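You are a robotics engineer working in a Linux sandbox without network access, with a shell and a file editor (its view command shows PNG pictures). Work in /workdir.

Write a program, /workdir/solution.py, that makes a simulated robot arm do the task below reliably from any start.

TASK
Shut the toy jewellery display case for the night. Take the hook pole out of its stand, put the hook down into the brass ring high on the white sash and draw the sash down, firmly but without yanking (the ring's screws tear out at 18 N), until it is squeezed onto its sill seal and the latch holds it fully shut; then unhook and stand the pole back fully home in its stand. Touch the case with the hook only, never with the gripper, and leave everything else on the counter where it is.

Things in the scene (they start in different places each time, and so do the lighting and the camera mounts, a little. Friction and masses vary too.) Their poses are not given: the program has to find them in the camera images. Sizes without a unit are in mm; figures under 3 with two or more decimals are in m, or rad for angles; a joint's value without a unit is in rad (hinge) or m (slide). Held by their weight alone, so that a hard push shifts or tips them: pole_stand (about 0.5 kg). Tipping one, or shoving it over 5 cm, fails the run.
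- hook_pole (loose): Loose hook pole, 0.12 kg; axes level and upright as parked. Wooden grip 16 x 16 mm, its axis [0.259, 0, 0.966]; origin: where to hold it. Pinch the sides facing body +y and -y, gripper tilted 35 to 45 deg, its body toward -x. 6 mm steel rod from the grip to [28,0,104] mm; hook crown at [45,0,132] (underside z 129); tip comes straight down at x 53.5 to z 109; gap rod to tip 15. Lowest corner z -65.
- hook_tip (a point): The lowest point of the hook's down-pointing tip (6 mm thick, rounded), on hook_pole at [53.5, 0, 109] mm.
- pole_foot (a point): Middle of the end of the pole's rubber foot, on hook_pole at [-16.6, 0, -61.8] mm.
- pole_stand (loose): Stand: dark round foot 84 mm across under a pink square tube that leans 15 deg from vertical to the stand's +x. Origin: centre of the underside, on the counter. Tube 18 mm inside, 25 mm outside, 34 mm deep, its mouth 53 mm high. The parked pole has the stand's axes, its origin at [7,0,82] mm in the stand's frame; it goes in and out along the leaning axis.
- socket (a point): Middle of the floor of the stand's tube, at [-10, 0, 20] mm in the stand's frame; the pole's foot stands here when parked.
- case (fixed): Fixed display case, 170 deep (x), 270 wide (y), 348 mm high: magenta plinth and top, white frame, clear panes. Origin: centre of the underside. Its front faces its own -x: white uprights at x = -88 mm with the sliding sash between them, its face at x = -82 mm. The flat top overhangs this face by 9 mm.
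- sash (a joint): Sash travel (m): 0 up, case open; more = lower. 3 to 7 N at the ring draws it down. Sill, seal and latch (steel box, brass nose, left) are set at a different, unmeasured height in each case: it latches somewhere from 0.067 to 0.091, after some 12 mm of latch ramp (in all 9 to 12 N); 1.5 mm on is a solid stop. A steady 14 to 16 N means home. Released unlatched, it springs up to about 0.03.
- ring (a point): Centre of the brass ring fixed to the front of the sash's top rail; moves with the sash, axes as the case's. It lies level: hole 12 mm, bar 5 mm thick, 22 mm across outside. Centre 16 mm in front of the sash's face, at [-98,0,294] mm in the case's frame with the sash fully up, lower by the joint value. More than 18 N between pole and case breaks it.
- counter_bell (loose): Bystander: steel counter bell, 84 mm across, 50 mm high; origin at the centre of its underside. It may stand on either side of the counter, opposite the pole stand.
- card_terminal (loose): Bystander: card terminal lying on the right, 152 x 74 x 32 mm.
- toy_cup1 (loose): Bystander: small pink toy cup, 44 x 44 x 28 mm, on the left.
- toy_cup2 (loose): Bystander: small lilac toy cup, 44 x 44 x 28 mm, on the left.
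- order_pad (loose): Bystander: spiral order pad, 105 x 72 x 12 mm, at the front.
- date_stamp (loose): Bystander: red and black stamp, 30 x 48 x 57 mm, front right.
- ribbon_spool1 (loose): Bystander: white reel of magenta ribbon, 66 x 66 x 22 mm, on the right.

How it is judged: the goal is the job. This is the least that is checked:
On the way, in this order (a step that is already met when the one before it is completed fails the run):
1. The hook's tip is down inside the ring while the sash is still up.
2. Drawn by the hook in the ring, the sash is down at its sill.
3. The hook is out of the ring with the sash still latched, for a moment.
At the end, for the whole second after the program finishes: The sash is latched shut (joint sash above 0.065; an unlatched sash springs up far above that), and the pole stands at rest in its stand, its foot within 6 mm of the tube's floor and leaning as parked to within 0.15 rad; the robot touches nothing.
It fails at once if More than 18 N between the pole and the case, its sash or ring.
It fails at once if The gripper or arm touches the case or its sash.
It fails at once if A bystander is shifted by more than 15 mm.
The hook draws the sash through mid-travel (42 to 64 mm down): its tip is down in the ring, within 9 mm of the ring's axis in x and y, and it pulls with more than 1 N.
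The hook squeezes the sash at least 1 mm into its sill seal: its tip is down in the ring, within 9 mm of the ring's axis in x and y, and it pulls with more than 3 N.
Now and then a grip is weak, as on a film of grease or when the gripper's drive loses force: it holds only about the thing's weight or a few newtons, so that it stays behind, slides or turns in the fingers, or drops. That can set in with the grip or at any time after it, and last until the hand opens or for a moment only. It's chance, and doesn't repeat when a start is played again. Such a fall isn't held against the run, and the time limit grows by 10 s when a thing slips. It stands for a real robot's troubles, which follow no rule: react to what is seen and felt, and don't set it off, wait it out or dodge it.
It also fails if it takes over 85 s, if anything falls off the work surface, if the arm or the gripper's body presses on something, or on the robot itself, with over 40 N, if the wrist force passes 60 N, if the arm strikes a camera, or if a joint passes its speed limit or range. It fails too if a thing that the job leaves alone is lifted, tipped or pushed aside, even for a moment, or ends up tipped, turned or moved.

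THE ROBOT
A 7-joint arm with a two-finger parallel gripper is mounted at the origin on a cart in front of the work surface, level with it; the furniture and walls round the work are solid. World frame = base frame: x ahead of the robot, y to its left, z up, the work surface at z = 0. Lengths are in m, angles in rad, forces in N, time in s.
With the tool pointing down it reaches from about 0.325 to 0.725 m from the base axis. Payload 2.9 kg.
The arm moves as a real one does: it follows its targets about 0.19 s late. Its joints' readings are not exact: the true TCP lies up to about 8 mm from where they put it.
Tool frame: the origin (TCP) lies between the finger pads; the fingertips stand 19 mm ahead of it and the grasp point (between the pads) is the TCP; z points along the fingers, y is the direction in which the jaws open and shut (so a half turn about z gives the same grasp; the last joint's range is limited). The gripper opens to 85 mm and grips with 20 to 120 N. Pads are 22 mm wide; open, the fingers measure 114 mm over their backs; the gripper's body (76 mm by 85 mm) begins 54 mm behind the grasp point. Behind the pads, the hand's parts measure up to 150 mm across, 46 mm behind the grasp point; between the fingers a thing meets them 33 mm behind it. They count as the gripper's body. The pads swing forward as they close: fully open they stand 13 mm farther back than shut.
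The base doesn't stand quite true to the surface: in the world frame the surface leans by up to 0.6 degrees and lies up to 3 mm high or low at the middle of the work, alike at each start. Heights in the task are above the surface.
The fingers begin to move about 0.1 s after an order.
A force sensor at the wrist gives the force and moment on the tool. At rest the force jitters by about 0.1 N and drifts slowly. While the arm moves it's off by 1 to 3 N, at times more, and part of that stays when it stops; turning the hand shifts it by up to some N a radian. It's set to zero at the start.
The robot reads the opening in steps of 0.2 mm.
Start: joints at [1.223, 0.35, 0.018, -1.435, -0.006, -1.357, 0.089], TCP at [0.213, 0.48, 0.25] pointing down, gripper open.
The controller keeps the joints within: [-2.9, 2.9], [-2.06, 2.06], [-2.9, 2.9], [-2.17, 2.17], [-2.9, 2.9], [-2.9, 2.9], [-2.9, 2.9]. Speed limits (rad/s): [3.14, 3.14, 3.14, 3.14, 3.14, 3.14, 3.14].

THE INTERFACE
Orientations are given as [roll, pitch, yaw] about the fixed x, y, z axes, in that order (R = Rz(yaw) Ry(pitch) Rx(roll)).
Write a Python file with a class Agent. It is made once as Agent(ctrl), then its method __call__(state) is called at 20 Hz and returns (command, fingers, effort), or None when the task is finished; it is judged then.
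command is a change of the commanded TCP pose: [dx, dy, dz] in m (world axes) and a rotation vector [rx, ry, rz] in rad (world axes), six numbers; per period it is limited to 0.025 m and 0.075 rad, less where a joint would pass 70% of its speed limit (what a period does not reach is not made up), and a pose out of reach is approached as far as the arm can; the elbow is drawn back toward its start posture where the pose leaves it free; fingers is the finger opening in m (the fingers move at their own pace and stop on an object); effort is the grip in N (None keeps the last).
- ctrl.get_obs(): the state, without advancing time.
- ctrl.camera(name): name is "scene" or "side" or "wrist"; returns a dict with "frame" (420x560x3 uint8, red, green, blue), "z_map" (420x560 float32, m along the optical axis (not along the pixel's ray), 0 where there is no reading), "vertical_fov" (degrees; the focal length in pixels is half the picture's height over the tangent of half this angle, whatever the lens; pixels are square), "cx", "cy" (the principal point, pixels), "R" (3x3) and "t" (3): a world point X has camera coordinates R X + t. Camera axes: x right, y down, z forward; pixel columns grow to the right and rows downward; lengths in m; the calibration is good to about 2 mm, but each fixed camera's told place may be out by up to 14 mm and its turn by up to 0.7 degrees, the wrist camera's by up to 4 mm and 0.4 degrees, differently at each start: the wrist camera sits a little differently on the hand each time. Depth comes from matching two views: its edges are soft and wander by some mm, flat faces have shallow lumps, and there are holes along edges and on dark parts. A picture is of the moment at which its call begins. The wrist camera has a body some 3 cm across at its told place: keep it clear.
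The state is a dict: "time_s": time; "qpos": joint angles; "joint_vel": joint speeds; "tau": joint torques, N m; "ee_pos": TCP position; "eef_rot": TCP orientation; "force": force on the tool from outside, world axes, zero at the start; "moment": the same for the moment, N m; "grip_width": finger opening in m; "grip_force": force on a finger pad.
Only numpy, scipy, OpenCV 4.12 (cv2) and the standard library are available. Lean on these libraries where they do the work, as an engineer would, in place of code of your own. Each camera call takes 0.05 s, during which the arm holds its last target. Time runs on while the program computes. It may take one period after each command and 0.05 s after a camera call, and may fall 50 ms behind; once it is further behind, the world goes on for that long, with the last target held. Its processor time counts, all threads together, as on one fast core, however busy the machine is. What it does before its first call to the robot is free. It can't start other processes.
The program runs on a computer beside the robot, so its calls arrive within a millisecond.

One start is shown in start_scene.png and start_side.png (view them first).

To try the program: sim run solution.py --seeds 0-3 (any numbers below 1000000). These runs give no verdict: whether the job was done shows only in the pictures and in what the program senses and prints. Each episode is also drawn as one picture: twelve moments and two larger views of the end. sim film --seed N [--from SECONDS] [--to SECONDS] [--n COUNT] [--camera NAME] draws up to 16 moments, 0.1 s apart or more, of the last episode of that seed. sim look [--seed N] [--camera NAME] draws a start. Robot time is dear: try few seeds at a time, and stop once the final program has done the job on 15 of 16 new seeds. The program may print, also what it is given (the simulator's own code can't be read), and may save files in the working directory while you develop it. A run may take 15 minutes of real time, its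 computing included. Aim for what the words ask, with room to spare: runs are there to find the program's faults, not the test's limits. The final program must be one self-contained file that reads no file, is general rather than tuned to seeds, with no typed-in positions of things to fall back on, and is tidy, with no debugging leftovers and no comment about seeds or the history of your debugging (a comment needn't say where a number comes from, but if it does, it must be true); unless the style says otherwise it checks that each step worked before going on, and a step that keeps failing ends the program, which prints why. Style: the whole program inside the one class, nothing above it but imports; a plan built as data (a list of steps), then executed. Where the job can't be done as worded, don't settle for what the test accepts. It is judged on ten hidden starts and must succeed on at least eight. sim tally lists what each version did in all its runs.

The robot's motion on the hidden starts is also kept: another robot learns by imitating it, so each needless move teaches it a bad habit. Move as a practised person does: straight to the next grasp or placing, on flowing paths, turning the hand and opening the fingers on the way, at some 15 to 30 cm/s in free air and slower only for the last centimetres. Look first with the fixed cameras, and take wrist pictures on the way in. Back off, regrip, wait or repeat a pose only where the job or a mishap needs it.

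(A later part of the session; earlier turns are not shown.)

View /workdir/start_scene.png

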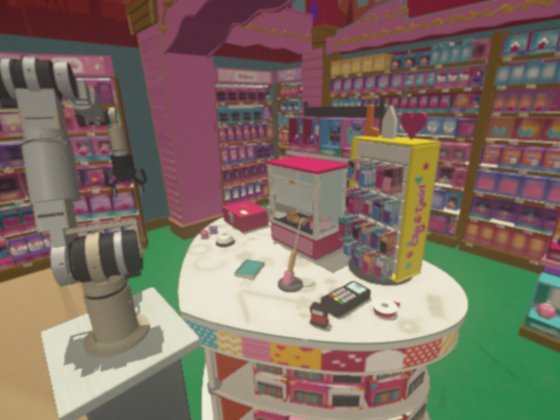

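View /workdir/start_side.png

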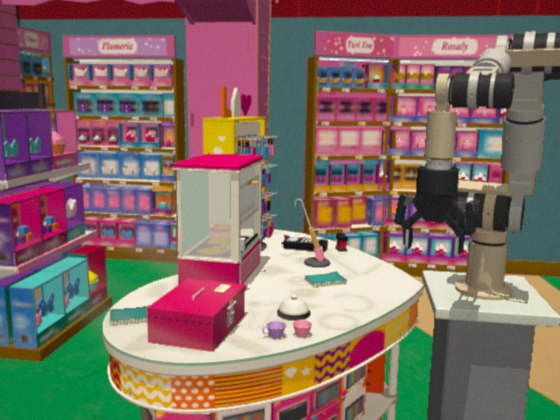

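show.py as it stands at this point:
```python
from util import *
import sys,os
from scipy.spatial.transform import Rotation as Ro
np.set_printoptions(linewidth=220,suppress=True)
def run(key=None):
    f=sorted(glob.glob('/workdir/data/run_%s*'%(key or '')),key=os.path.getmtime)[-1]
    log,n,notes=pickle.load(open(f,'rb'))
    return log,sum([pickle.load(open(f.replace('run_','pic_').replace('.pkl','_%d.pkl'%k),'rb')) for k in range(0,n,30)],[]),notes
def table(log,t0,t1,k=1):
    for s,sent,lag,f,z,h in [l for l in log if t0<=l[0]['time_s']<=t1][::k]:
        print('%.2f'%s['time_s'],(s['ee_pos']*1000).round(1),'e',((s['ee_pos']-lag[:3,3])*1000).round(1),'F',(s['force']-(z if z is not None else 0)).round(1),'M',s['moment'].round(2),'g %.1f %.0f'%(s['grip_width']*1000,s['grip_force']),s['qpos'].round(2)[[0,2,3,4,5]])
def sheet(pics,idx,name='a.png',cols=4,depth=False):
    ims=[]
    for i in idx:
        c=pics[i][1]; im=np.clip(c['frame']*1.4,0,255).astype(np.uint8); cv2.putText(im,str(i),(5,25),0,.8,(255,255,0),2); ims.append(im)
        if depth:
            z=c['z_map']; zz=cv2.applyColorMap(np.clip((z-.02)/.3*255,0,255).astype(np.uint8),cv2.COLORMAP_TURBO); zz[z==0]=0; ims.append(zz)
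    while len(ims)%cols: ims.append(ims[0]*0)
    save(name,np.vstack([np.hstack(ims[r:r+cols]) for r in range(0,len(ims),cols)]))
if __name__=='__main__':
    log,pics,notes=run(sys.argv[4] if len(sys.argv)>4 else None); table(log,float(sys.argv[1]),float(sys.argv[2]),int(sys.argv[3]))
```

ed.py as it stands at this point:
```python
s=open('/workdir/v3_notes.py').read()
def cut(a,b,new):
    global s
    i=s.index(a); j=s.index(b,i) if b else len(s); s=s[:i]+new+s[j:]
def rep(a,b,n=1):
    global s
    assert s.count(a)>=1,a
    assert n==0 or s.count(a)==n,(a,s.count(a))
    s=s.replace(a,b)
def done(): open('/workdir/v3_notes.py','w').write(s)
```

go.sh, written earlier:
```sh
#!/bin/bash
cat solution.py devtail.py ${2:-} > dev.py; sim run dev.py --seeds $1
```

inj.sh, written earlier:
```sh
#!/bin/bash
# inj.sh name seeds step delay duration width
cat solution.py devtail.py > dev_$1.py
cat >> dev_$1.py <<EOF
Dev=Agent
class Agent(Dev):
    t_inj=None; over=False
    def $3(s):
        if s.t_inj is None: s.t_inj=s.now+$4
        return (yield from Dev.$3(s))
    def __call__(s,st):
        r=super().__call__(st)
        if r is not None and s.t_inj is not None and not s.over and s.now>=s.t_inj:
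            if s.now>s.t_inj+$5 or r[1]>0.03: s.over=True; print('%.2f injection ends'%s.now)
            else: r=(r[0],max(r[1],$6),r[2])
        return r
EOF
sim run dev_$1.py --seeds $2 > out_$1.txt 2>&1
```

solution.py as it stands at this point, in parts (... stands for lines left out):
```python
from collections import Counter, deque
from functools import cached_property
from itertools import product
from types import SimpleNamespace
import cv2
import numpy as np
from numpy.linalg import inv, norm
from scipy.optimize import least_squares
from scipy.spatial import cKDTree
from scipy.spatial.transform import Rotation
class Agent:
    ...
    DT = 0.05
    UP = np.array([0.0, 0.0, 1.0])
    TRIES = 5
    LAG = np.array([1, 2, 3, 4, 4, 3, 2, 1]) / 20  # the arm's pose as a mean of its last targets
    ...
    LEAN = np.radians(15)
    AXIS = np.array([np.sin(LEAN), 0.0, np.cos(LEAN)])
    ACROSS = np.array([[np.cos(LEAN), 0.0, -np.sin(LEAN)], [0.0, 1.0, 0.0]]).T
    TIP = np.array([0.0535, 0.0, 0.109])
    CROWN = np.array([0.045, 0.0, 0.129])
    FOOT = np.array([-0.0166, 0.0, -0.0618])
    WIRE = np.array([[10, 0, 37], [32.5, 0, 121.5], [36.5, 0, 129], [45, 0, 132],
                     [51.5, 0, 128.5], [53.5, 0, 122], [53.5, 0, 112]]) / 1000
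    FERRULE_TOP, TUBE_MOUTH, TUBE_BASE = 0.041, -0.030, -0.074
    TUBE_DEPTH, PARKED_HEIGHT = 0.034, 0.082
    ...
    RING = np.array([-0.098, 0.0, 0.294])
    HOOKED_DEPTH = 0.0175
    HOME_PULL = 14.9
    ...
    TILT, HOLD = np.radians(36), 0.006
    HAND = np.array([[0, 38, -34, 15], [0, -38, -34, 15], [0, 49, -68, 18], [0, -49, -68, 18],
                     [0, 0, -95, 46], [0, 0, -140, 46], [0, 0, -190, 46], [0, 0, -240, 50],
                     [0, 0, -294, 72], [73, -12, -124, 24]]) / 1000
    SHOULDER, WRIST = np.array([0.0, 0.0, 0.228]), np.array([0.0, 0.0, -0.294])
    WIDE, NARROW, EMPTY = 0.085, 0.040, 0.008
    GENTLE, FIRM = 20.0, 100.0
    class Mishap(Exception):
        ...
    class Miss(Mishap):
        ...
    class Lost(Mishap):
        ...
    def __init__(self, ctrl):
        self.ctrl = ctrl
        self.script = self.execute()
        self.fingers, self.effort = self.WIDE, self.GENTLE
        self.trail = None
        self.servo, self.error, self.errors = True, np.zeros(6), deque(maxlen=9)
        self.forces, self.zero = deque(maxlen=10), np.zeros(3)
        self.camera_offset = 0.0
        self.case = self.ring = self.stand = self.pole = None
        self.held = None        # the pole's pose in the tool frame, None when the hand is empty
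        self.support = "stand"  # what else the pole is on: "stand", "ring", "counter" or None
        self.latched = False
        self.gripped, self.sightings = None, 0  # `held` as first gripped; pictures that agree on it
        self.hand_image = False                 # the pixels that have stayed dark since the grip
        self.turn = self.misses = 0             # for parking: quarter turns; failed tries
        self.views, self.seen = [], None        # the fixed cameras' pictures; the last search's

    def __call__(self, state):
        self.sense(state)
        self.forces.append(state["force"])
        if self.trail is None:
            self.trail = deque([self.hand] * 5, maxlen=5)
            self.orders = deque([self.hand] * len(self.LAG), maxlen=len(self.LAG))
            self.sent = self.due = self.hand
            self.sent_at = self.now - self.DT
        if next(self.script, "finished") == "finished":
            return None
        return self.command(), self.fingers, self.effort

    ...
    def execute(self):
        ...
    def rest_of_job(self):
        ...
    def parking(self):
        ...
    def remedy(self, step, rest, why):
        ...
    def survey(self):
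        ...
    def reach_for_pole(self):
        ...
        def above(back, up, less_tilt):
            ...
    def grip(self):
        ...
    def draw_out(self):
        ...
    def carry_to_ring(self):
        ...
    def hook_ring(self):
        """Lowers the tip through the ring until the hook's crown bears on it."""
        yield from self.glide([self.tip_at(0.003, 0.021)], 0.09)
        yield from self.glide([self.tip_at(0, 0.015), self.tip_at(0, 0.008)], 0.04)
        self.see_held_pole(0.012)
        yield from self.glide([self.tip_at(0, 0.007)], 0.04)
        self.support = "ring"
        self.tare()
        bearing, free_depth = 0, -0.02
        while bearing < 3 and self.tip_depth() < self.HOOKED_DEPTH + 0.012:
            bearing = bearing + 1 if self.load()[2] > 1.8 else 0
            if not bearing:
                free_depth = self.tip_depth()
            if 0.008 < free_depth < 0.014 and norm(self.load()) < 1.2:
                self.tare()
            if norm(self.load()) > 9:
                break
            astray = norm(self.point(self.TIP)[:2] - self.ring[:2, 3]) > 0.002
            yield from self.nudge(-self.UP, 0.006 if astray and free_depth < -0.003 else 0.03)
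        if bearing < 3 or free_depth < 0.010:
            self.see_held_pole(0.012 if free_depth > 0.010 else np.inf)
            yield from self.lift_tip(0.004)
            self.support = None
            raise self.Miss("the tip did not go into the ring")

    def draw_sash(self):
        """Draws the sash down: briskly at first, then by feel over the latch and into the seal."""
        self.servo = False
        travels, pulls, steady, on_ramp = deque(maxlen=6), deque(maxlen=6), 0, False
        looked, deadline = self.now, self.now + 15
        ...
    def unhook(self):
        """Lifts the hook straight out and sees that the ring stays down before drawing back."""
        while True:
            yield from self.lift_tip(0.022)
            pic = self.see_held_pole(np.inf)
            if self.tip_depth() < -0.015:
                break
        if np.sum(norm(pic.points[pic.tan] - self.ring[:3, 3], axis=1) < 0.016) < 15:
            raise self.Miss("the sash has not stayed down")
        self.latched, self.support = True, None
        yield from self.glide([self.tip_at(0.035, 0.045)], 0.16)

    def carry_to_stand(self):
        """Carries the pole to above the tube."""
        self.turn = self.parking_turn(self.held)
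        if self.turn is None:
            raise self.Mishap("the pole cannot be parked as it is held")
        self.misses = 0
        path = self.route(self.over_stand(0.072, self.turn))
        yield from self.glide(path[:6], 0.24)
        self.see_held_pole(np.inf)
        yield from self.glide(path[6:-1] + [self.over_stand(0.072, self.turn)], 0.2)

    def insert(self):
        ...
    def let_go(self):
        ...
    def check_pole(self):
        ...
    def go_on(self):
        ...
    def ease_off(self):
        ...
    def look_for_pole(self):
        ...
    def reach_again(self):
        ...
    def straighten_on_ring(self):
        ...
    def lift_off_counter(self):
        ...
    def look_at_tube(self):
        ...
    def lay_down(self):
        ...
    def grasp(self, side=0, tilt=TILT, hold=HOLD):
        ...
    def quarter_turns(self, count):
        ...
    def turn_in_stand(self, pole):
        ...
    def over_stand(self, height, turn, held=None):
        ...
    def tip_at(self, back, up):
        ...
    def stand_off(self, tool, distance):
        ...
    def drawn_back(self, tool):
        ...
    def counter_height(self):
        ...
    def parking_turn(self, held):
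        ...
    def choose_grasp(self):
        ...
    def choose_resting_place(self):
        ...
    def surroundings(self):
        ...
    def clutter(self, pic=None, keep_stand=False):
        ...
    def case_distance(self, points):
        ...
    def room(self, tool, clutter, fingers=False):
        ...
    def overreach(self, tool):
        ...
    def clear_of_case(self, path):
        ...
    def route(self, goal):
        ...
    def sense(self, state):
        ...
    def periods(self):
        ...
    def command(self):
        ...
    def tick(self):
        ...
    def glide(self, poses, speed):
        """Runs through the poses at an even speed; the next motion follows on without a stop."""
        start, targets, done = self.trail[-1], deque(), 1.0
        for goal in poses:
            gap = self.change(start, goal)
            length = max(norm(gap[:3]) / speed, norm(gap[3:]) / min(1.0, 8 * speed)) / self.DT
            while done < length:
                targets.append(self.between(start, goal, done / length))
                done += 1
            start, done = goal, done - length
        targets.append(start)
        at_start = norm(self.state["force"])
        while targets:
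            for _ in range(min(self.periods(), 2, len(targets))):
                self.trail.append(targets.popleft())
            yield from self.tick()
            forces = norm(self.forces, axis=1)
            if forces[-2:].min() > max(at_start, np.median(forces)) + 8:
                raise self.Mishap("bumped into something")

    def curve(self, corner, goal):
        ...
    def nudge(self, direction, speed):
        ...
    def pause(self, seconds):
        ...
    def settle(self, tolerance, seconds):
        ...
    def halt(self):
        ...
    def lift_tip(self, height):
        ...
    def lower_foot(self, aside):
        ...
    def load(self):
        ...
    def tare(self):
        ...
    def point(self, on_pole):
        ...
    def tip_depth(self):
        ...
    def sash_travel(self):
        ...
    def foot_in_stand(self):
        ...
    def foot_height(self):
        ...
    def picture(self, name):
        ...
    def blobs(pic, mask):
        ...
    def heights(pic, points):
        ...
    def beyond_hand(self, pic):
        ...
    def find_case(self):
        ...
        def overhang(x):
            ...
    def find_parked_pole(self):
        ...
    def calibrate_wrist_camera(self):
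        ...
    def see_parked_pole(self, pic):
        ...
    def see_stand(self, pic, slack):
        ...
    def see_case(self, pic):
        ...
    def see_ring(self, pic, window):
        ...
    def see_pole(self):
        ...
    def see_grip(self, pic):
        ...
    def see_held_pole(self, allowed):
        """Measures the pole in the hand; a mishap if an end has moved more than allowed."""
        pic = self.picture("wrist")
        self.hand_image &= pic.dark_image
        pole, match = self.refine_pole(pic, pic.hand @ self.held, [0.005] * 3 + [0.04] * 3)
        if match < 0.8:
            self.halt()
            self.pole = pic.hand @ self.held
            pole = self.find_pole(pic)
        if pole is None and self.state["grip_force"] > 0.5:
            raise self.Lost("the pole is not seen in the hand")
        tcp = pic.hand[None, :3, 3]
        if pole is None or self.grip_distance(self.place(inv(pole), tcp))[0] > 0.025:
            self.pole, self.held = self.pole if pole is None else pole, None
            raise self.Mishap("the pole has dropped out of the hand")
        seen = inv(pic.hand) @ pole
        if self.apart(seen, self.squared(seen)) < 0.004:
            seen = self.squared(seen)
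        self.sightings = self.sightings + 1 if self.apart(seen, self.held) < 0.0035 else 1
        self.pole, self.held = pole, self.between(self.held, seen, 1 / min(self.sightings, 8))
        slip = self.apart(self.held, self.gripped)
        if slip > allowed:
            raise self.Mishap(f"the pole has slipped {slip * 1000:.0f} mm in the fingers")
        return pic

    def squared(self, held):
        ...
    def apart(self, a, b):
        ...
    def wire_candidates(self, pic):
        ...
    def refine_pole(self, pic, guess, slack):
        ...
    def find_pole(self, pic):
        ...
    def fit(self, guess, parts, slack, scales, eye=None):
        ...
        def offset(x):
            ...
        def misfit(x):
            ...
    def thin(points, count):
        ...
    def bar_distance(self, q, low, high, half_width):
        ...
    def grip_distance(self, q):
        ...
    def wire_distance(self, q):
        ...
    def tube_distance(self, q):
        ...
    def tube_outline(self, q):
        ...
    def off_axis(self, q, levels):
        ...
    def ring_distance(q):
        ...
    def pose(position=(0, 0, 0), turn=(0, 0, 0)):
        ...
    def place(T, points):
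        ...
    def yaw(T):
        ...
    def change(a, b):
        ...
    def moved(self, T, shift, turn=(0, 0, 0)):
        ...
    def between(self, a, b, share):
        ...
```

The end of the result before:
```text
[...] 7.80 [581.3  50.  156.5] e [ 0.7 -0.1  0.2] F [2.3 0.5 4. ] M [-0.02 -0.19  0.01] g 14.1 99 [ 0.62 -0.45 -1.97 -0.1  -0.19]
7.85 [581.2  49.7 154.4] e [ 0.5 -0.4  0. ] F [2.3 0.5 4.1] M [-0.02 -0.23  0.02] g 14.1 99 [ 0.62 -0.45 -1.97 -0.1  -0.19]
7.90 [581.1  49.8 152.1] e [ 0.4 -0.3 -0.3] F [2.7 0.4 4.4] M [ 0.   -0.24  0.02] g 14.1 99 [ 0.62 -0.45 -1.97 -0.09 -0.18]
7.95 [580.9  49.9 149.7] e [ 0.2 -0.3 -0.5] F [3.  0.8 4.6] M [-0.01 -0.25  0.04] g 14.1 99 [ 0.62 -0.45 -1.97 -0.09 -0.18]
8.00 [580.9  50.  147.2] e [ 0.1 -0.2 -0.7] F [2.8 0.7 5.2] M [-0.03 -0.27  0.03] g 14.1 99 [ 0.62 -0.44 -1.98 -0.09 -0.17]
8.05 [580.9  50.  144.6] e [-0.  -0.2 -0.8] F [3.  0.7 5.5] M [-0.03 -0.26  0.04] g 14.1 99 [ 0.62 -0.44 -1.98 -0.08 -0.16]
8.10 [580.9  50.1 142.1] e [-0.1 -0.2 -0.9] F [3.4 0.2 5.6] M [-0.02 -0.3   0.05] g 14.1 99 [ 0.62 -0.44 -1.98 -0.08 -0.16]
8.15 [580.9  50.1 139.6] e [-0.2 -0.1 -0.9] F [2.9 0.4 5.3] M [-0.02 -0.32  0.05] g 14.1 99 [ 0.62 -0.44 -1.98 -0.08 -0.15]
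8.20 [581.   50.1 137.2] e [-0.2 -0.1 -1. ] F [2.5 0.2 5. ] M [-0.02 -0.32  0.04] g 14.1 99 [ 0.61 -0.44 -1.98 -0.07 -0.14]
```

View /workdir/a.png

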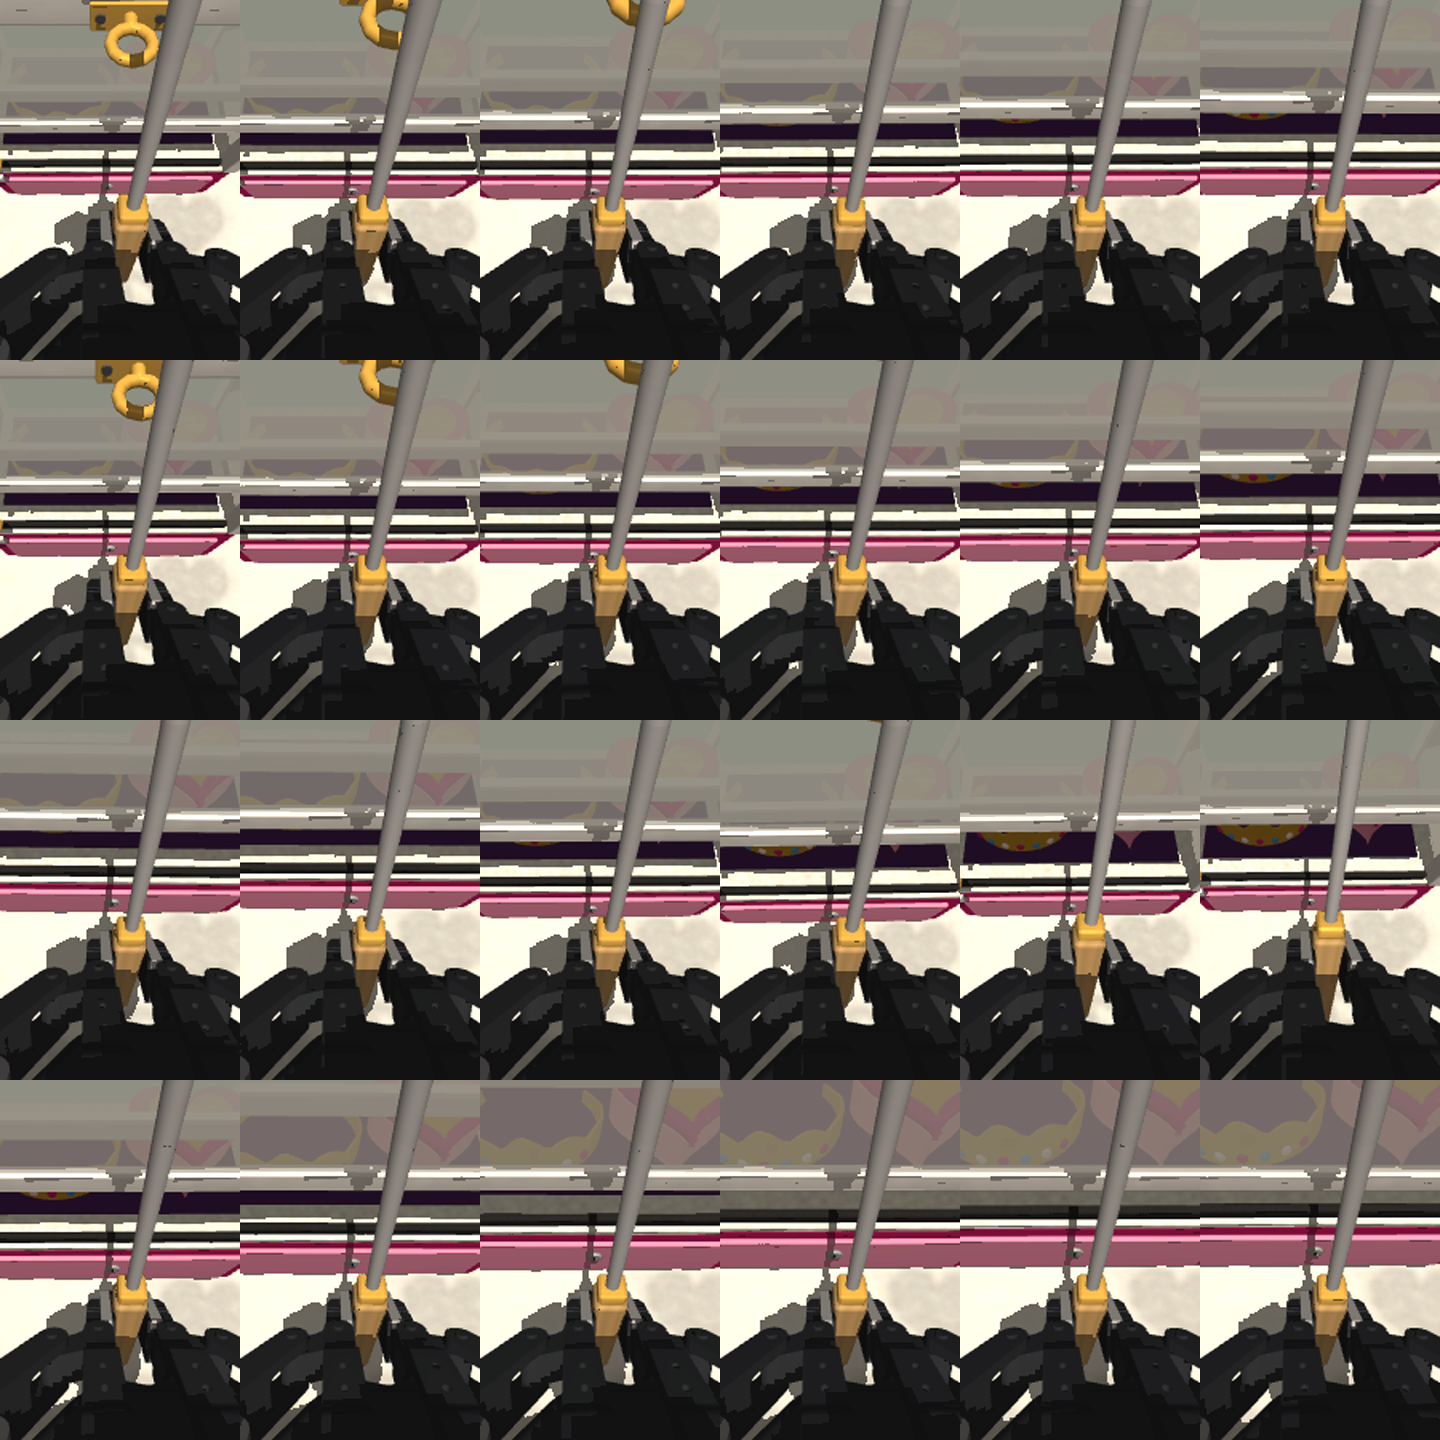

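```bash
cd /workdir && mkdir -p keep && cp data/*a7203f* keep/ && ./go.sh 128 > o.txt 2>&1; cut -c1-170 o.txt
```

```text
seed 128: ran (21.39 s, 0.14 s of it while the program computed)
  peaks (forces smoothed over 0.04 s; joint_speed as a share of its limit): {'wrist_N': 14.03, 'joint_speed': 0.31}
  printed:
    0.25 case [724.9  46.5   0. ] [ 0.  0. -2.] 0 pic 2 cpu 7
    0.25 pole [503.6 263.   82. ] [0. 0. 0.] 0 pic 2 cpu 7
    1.70 rough [505.1 269.8  85.9] [-0.6  4.4 -8.3] 0.98 pic 3 cpu 71
    2.10 stand [501.5 269.3  86.9] [ 0.   0.  -5.1] [  0.99 275.   155.  ] pic 4 cpu 35
    2.10 parked [505.4 268.6  86.1] [ 0.4  4.3 -5.3] 0.99 pic 4 cpu 55
    3.90 held [ 0.4 -0.  -1.1] [0.  0.2 0. ] [1.   1.28 1.  ] pic 5 cpu 27
    5.15 ring [638.   48.1 278.8] [ 0.  0. -2.] [  0.99 134.  ] pic 7 cpu 35
    5.70 ring [637.8  47.8 280. ] [ 0.  0. -2.] [  1. 196.] pic 8 cpu 35
    7.05 tip [-0.2  1.   0.4] [ 0.2  0.1 -0. ] 0 pic 9 cpu 63
    7.10 tip [-0.2  0.9 -0.9] [ 0.2  0.1 -0. ] 0 pic 9 cpu 66
    7.90 bearing 0.0177
    13.10 home 0.0905 pull 15.1
    13.1 s: sash home, 90 mm down, at 15.1 N
    14.20 ring points 594 tip -0.0288
    15.90 stand [500.8 268.9  86. ] [ 0.   0.  -5.1] [ 1. 47.  0.] pic 20 cpu 55
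    16.25 stand [500.3 268.9  85.9] [ 0.  0. -5.] [ 0.99 69.   21.  ] pic 21 cpu 51
    16.55 stand [500.2 268.9  85.8] [ 0.   0.  -4.9] [ 0.98 72.   22.  ] pic 22 cpu 55
    17.75 foot [-0.1  0.4  0. ] [0. 0. 0.] 0 pic 22 cpu 127
    18.95 touch -0.0008
    20.00 case [734.9  44.4   0. ] [ 0.   0.  -1.5] 0.9 pic 23 cpu 15
    20.00 search [503.5 268.3  84.8] [ 1.1  4.4 -4.5] 0.85 pic 23 cpu 79
    20.00 found [503.5 268.3  84.8] [ 1.1  4.4 -4.4] 0 pic 23 cpu 95
    20.00 foot [-1.3  0.7  0.5] [0. 0. 0.] 0 pic 23 cpu 95
    20.0 s: the sash is latched and the pole is back in its stand.
    saved a7203f
seed 128 drawn, picture: /workdir/pics/film_96_128.png
1 run
```

```bash
cd /workdir && sim film --seed 128 --from 6.0 --to 10.3 --n 16 --camera wrist; python3 - <<'E'
import cv2,numpy as np,glob,os
f=sorted(glob.glob('pics/part_*_128.png'),key=os.path.getmtime)[-1]
a=cv2.imread('pics/part_5_128.png'); b=cv2.imread(f)
def F(im,k): return im[k//4*225:k//4*225+225,k%4*300:k%4*300+300]
for k in range(11):
    o=[]
    for im in (a,b):
        x=F(im,k); h=cv2.cvtColor(x,cv2.COLOR_BGR2HSV)
        m=(cv2.inRange(h,(155,60,40),(180,255,255))>0); m[:95]=0; m[150:]=0; m[:,:62]=0
        v,u=np.nonzero(m)
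        t=(cv2.inRange(h,(8,80,30),(27,255,255))>0); t[:115]=0; t[:,:150]=0; t[:,200:]=0
        tv,tu=np.nonzero(t)
        o.append('pink v %.1f u %.1f n %d | wood top %d v %.1f u %.1f'%(v.mean(),u.mean(),len(v),tv.min(),tv.mean(),tu.mean()))
    print('%.2f'%(6+k*4.3/15),*o,sep='   ')
def fr(im,k): return cv2.resize(F(im,k)[:170,50:270],None,fx=1.4,fy=1.4,interpolation=cv2.INTER_CUBIC)
rows=[np.hstack([fr(im,k) for k in ks]) for im,ks in ((a,range(0,5)),(b,range(0,5)),(a,range(5,10)),(b,range(5,10)))]
cv2.imwrite('a.png',np.clip(np.vstack(rows)*1.3,0,255).astype(np.uint8))
E
python3 show.py 6.0 8.3 2 a720
```

View /workdir/a.png

```text
picture: /workdir/pics/part_8_128.png
6.00   pink v 113.7 u 156.9 n 1629 | wood top 121 v 145.2 u 170.0   pink v 113.8 u 157.0 n 1662 | wood top 121 v 145.3 u 170.0
6.29   pink v 116.1 u 159.7 n 1822 | wood top 121 v 145.5 u 170.0   pink v 116.1 u 159.5 n 1839 | wood top 121 v 145.3 u 170.0
6.57   pink v 116.4 u 160.8 n 1986 | wood top 122 v 147.1 u 169.4   pink v 116.5 u 160.4 n 2038 | wood top 121 v 145.3 u 170.0
6.86   pink v 114.7 u 159.6 n 2163 | wood top 123 v 146.7 u 169.5   pink v 115.4 u 160.6 n 2106 | wood top 121 v 145.3 u 170.0
7.15   pink v 113.8 u 160.4 n 2294 | wood top 123 v 146.7 u 169.5   pink v 114.3 u 160.8 n 2222 | wood top 121 v 145.3 u 170.1
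7.43   pink v 112.7 u 159.7 n 2522 | wood top 123 v 146.7 u 169.5   pink v 112.9 u 160.1 n 2412 | wood top 121 v 145.3 u 170.0
7.72   pink v 110.3 u 159.7 n 2717 | wood top 123 v 146.8 u 169.5   pink v 111.2 u 159.2 n 2701 | wood top 121 v 145.3 u 170.0
8.01   pink v 108.2 u 158.9 n 2727 | wood top 123 v 146.9 u 169.5   pink v 109.8 u 159.7 n 2947 | wood top 121 v 145.3 u 170.0
8.29   pink v 114.5 u 159.6 n 2205 | wood top 123 v 146.8 u 169.5   pink v 106.0 u 161.0 n 3370 | wood top 121 v 145.4 u 170.0
8.58   pink v 118.4 u 159.7 n 1858 | wood top 123 v 146.7 u 169.5   pink v 104.0 u 161.0 n 3473 | wood top 121 v 145.4 u 170.0
8.87   pink v 113.9 u 159.1 n 1862 | wood top 120 v 146.9 u 169.5   pink v 103.6 u 160.7 n 3338 | wood top 121 v 145.3 u 170.0
6.00 [565.3  49.6 218.2] e [-1.2 -1.  -2. ] F [ 0.3 -0.1 -0.6] M [0.01 0.54 0.02] g 14.3 99 [ 0.65 -0.46 -1.9  -0.13 -0.41]
6.10 [569.8  50.6 210.3] e [-1.3  0.3 -2. ] F [ 0.3 -0.2 -1.4] M [0.   0.53 0.02] g 14.3 99 [ 0.64 -0.45 -1.9  -0.12 -0.39]
6.20 [573.5  51.4 203.6] e [-1.1  1.3 -2. ] F [ 0.1 -0.  -1.3] M [0.01 0.53 0.02] g 14.3 99 [ 0.62 -0.43 -1.9  -0.11 -0.38]
6.30 [576.6  51.9 198.4] e [-0.9  1.9 -1.7] F [ 0.3 -0.5 -1.2] M [0.   0.53 0.02] g 14.3 99 [ 0.61 -0.43 -1.9  -0.11 -0.36]
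6.45 [580.1  52.6 193.4] e [ 0.3  2.7 -0.6] F [ 0.2 -0.2  0.2] M [-0.01  0.53  0.03] g 14.3 99 [ 0.6  -0.42 -1.9  -0.1  -0.35]
6.55 [580.9  52.7 190.6] e [ 0.6  2.8 -0.4] F [ 0.7 -0.   0.2] M [-0.    0.51  0.02] g 14.3 99 [ 0.6  -0.42 -1.9  -0.1  -0.34]
6.65 [580.4  52.3 187. ] e [-0.1  2.5 -1.5] F [-0.1 -0.4  0. ] M [-0.    0.52  0.02] g 14.3 99 [ 0.6  -0.41 -1.91 -0.1  -0.33]
6.75 [580.2  52.1 184.6] e [-0.4  2.2 -1.8] F [ 0.   0.3 -0.1] M [0.   0.54 0.01] g 14.3 99 [ 0.6  -0.41 -1.91 -0.1  -0.33]
6.85 [580.2  51.8 183.4] e [-0.4  2.  -1.6] F [-0.1  0.   0.1] M [0.   0.53 0.02] g 14.3 99 [ 0.59 -0.41 -1.91 -0.1  -0.32]
6.95 [580.3  51.6 182.1] e [-0.3  1.7 -1.6] F [-0.  -0.1  0.3] M [-0.01  0.53  0.01] g 14.3 99 [ 0.59 -0.41 -1.92 -0.1  -0.32]
7.05 [580.2  51.3 179.7] e [-0.4  1.4 -1.9] F [0.1 0.1 0.1] M [0.01 0.53 0.01] g 14.3 99 [ 0.59 -0.41 -1.92 -0.1  -0.31]
7.15 [580.2  50.9 177.1] e [-0.4  1.1 -1.7] F [ 0.1 -0.3  0.1] M [0.   0.53 0.01] g 14.3 99 [ 0.59 -0.41 -1.92 -0.1  -0.31]
7.25 [580.3  50.6 174.4] e [-0.3  0.8 -1.4] F [ 0.1 -0.3  0.5] M [-0.    0.52  0.01] g 14.3 99 [ 0.59 -0.41 -1.93 -0.1  -0.3 ]
7.35 [580.4  50.4 171.6] e [-0.2  0.5 -1.3] F [-0.1 -0.2  0.7] M [-0.    0.53  0.01] g 14.3 99 [ 0.59 -0.41 -1.93 -0.1  -0.29]
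7.45 [580.4  50.1 168.7] e [-0.2  0.3 -1.1] F [0.5 0.1 0.2] M [0.   0.54 0.02] g 14.3 99 [ 0.59 -0.41 -1.93 -0.1  -0.28]
7.55 [580.5  49.9 165.9] e [-0.1  0.  -1. ] F [ 0.1  0.  -0.2] M [-0.    0.53  0.  ] g 14.3 99 [ 0.59 -0.41 -1.94 -0.1  -0.27]
7.65 [580.6  49.7 163. ] e [ 0.  -0.1 -0.9] F [0.1 0.3 0.2] M [-0.    0.51  0.01] g 14.3 99 [ 0.59 -0.41 -1.94 -0.1  -0.27]
7.75 [581.3  49.8 160.8] e [ 0.7 -0.  -0. ] F [0.9 0.4 2.8] M [-0.02  0.1  -0.  ] g 14.3 99 [ 0.58 -0.41 -1.94 -0.1  -0.26]
7.85 [581.9  50.  158.7] e [1.4 0.1 0.8] F [0.5 0.6 3.6] M [-0.01 -0.14  0.01] g 14.3 99 [ 0.58 -0.41 -1.94 -0.09 -0.25]
7.95 [581.4  49.9 155.1] e [0.8 0.  0.3] F [1.8 0.6 4. ] M [-0.01 -0.16  0.01] g 14.3 99 [ 0.58 -0.41 -1.95 -0.09 -0.24]
8.05 [581.1  49.9 151.2] e [ 0.5  0.  -0.2] F [2.3 0.5 5. ] M [-0.03 -0.21  0.  ] g 14.3 99 [ 0.58 -0.41 -1.95 -0.09 -0.23]
8.15 [580.9  49.9 146.5] e [ 0.2 -0.  -0.7] F [2.8 0.3 4.8] M [-0.03 -0.27  0.03] g 14.3 99 [ 0.58 -0.41 -1.96 -0.08 -0.22]
8.25 [580.9  49.9 141.5] e [ 0.1 -0.  -0.8] F [2.9 0.3 4.6] M [-0.03 -0.28  0.02] g 14.3 99 [ 0.58 -0.4  -1.96 -0.08 -0.21]
```

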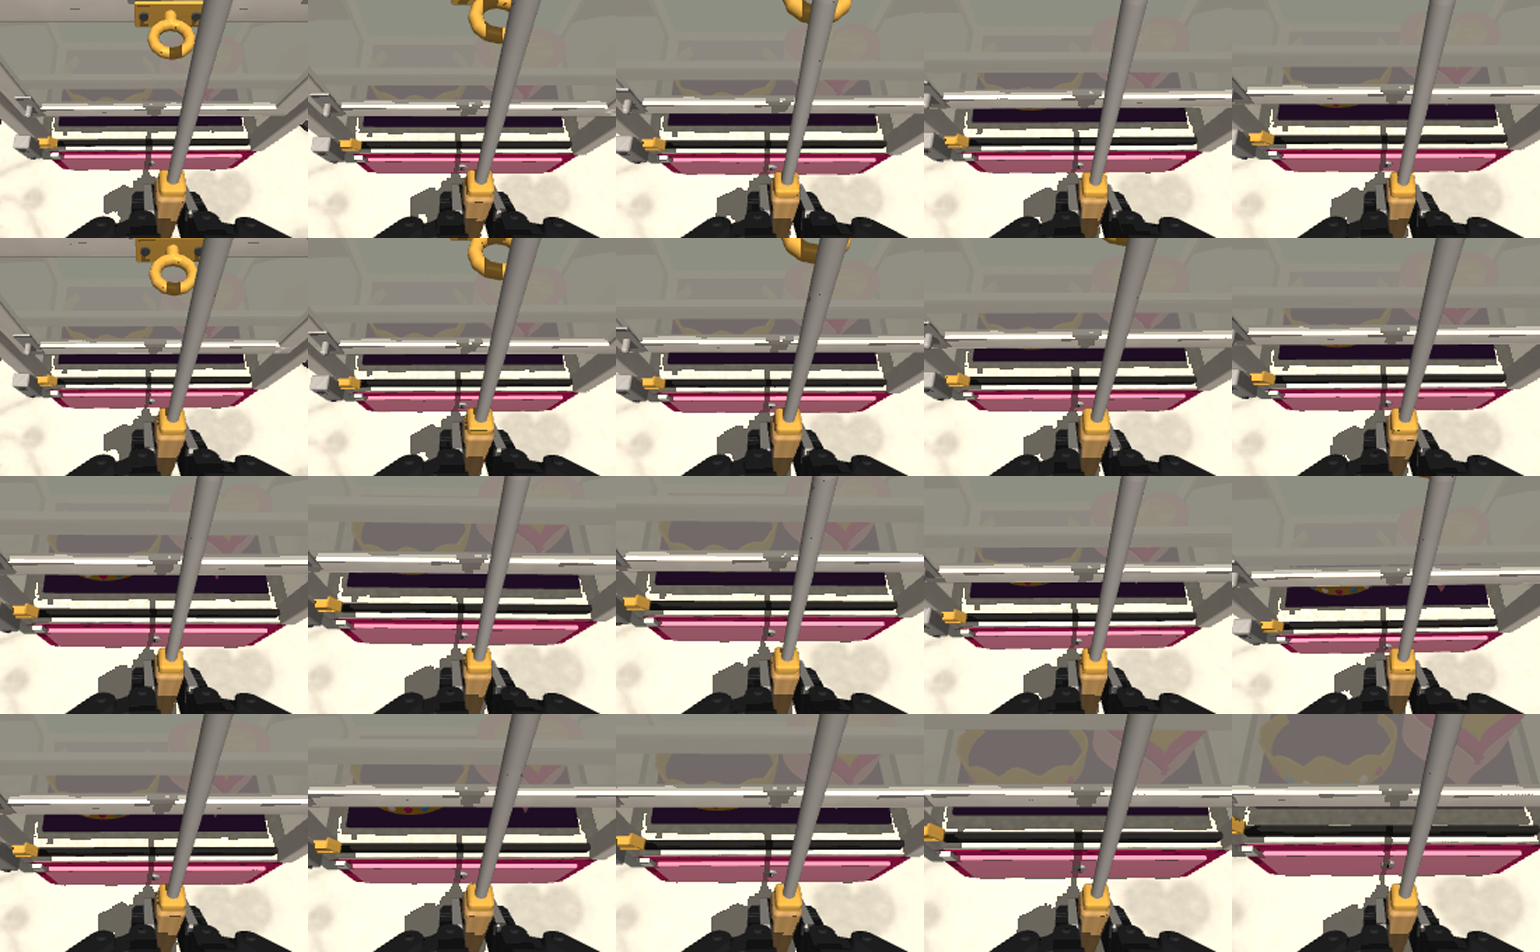

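```bash
cd /workdir && cp v3_notes.py v3_before_e16.py && python3 - <<'E'
from ed import *
rep('''        if bearing < 3 or free_depth < 0.010:
            self.see_held_pole(0.012 if free_depth > 0.010 else np.inf)
            yield from self.lift_tip(0.004)
''','''        if bearing < 3 or free_depth < 0.010:
            # The pole may have slipped since it was last seen, and be hooked after all.
            supposed = self.held
            self.see_held_pole(0.012 if free_depth > 0.010 else np.inf)
            free_depth += self.place(self.hand @ supposed, self.TIP)[2] - self.point(self.TIP)[2]
            self.note("corrected %.4f" % free_depth)
        if bearing < 3 or free_depth < 0.010:
            # The sash may rise with the hook, so lift past the highest that the ring can be.
            headroom = self.counter_height() + self.RING[2] - self.ring[2, 3]
            yield from self.lift_tip(max(0, headroom) + 0.012)
''')
rep('''        at_start = norm(self.state["force"])
        while targets:
''','''        at_start = norm(self.state["force"])
        while targets:
''')
rep('''                raise self.Mishap("bumped into something")
''','''                self.trail.extend([self.places[0]] * self.trail.maxlen)
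                yield from self.pause(0.5)
                raise self.Mishap("bumped into something")
''')
rep('''        """Runs through the poses at an even speed; the next motion follows on without a stop."""
''','''        """Runs through the poses at an even speed; the next motion follows on without a stop.

        On a bump the hand goes back to where it was a moment before.
        """
''')
rep('''        self.forces.append(state["force"])
''','''        self.forces.append(state["force"])
        self.places.append(self.hand)
''')
rep('''        self.trail = None
''','''        self.trail, self.places = None, deque(maxlen=7)  # the last targets; the last true poses
''')
done()
E
grep -n "self.places\|self.trail = " v3_notes.py; ./inj.sh a 128 hook_ring 0.6 0.1 0.0162; cut -c1-170 out_a.txt
```

```text
68:        self.trail, self.places = None, deque(maxlen=7)  # the last targets; the last true poses
84:        self.places.append(self.hand)
86:            self.trail = deque([self.hand] * 5, maxlen=5)
726:                self.trail.extend([self.places[0]] * self.trail.maxlen)
seed 128: ran (26.75 s, 0.3 s of it while the program computed)
  peaks (forces smoothed over 0.04 s; joint_speed as a share of its limit): {'wrist_N': 13.64, 'joint_speed': 0.55}
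  printed:
    0.20 case [724.9  46.5   0. ] [ 0.  0. -2.] 0 pic 2 cpu 7
    0.20 pole [503.6 263.   82. ] [0. 0. 0.] 0 pic 2 cpu 7
    1.65 rough [504.9 269.3  85.9] [-0.5  4.4 -7.4] 0.98 pic 3 cpu 63
    2.05 stand [501.6 269.4  87. ] [ 0.   0.  -4.5] [  0.98 284.   153.  ] pic 4 cpu 43
    2.05 parked [505.4 268.5  86.4] [ 0.5  4.4 -4.7] 0.99 pic 4 cpu 59
    3.85 held [ 0.6 -0.  -1.1] [0.  0.1 0. ] [1.   1.31 1.  ] pic 5 cpu 27
    5.10 ring [635.1  49.3 278.6] [ 0.  0. -2.] [  0.97 143.  ] pic 7 cpu 39
    5.65 ring [637.8  48.1 280. ] [ 0.  0. -2.] [  1. 195.] pic 8 cpu 35
    6.40 injection ends
    6.70 bearing -0.0106
    6.75 held [ 10.3  -0.  -34.3] [ 0.  -5.2 -0. ] [ 0.99 38.84  1.  ] pic 10 cpu 71
    6.75 corrected 0.0179
    7.35 held [  9.9  -0.  -34.3] [ 0.  -4.5 -0. ] [ 0.98 38.25  2.  ] pic 11 cpu 35
    7.3 s, draw_sash: the pole has slipped 38 mm in the fingers
    8.70 case [737.7  44.6   0. ] [ 0.   0.  -1.8] 1.0 pic 12 cpu 11
    8.70 search [634.7  51.6 117.8] [  0.9 -21.6  -0.5] 0.7 pic 12 cpu 91
    8.70 found [634.8  51.6 117.8] [  0.8 -21.6  -0.2] 0 pic 12 cpu 115
    8.70 foot [ 173.5 -205.4   29.1] [0. 0. 0.] 0 pic 12 cpu 115
    8.7 s: taking the pole again from the ring
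    9.62 case [736.9  44.6   0. ] [ 0.   0.  -1.6] 1.0 pic 13 cpu 15
    9.62 search [631.7  46.  117.4] [ -1.7 -20.5  -1. ] 0.65 pic 13 cpu 83
    12.78 held [ 3.5 -0.  -7.7] [ 0.  -3.4  0. ] [0.99 0.61 1.  ] pic 14 cpu 27
    18.58 home 0.0906 pull 14.7
    18.6 s: sash home, 91 mm down, at 14.7 N
    19.73 ring points 593 tip -0.0275
    21.73 stand [501.3 268.8  86.4] [ 0.   0.  -4.5] [ 0.99 75.   14.  ] pic 26 cpu 51
    22.03 stand [500.3 268.8  86.3] [ 0.   0.  -4.5] [ 0.99 84.   15.  ] pic 27 cpu 59
    22.98 foot [ 0.1  0.2 -0. ] [0. 0. 0.] 0 pic 27 cpu 111
    23.03 foot [ 0.1  0.1 -0. ] [0. 0. 0.] 0 pic 27 cpu 113
    24.28 touch -0.0007
    25.33 case [735.   44.7   0. ] [ 0.   0.  -1.7] 0.91 pic 28 cpu 15
    25.33 search [504.  268.1  85.6] [ 0.1  4.5 -5.7] 0.78 pic 28 cpu 107
    25.33 found [504.  268.2  85.7] [ 0.2  4.5 -5.6] 0 pic 28 cpu 123
    25.33 foot [-1.   0.4  0.8] [0. 0. 0.] 0 pic 28 cpu 123
    25.3 s: the sash is latched and the pole is back in its stand.
    weak drive 6.4 6.5 3
    saved a7203f
seed 128 drawn, picture: /workdir/pics/film_97_128.png
1 run
```

```bash
cd /workdir && python3 - <<'E'
from ed import *
rep('''            self.see_held_pole(0.012 if free_depth > 0.010 else np.inf)
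''','''            self.see_held_pole(np.inf)
''')
rep('''            self.note("corrected %.4f" % free_depth)
''','''            self.note("corrected %.4f" % free_depth)
            if free_depth > 0.010:
                self.check_slip(0.012)
''')
rep('''        slip = self.apart(self.held, self.gripped)
        self.note("held", self.grasp() @ self.held, (match, slip * 1000, self.sightings))
        if slip > allowed:
            raise self.Mishap(f"the pole has slipped {slip * 1000:.0f} mm in the fingers")
        return pic
''','''        self.note("held", self.grasp() @ self.held, (match, self.apart(self.held, self.gripped) * 1000, self.sightings))
        self.check_slip(allowed)
        return pic

    def check_slip(self, allowed):
        slip = self.apart(self.held, self.gripped)
        if slip > allowed:
            raise self.Mishap(f"the pole has slipped {slip * 1000:.0f} mm in the fingers")
''')
done()
E
./inj.sh a 128 hook_ring 0.6 0.04 0.0160; cut -c1-170 out_a.txt | tail -n +10
```

```text
    5.10 ring [635.1  49.3 278.6] [ 0.  0. -2.] [  0.97 143.  ] pic 7 cpu 35
    5.65 ring [637.8  48.1 280. ] [ 0.  0. -2.] [  1. 195.] pic 8 cpu 35
    6.35 injection ends
    6.95 tip [-0.1  1.3  0.5] [0.1 0.1 0.1] 0 pic 9 cpu 59
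    7.00 tip [-0.1  1.2 -0.6] [0.1 0.1 0.1] 0 pic 9 cpu 61
    7.65 bearing 0.0132
    8.25 held [ 0.3 -0.  -5. ] [-0.   0.6  0. ] [1.   5.78 1.  ] pic 10 cpu 27
    11.00 held [ 3.2 -0.  -3.4] [ 0.  -1.2  0. ] [0.99 5.45 1.  ] pic 15 cpu 27
    13.05 home 0.0902 pull 14.7
    13.1 s: sash home, 90 mm down, at 14.7 N
    14.15 ring points 530 tip -0.0275
    15.90 stand [500.4 269.1  86.1] [ 0.   0.  -4.4] [ 1. 47.  2.] pic 20 cpu 51
    16.25 stand [500.  269.1  86. ] [ 0.   0.  -4.3] [ 1. 74. 18.] pic 21 cpu 47
    16.55 stand [499.9 269.   85.9] [ 0.   0.  -4.4] [ 1. 66. 18.] pic 22 cpu 39
    17.40 foot [-0.4  0.8  0.1] [0. 0. 0.] 0 pic 22 cpu 85
    17.45 foot [-0.4  0.8  0.1] [0. 0. 0.] 0 pic 22 cpu 88
    17.50 foot [-0.3  0.8  0.1] [0. 0. 0.] 0 pic 22 cpu 91
    17.55 foot [-0.3  0.7  0.1] [0. 0. 0.] 0 pic 22 cpu 93
    18.80 touch -0.0007
    19.85 case [734.8  44.7   0. ] [ 0.   0.  -1.6] 0.92 pic 23 cpu 15
    19.85 search [503.6 268.7  84.9] [ 0.   4.5 -4.5] 0.79 pic 23 cpu 95
    19.85 found [503.7 269.   84.9] [-0.2  4.4 -5.6] 0 pic 23 cpu 111
    19.85 foot [-0.9  0.4  0.4] [0. 0. 0.] 0 pic 23 cpu 111
    19.9 s: the sash is latched and the pole is back in its stand.
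    weak drive 6.4 6.45 2
    saved a7203f
seed 128 drawn, picture: /workdir/pics/film_98_128.png
1 run
```

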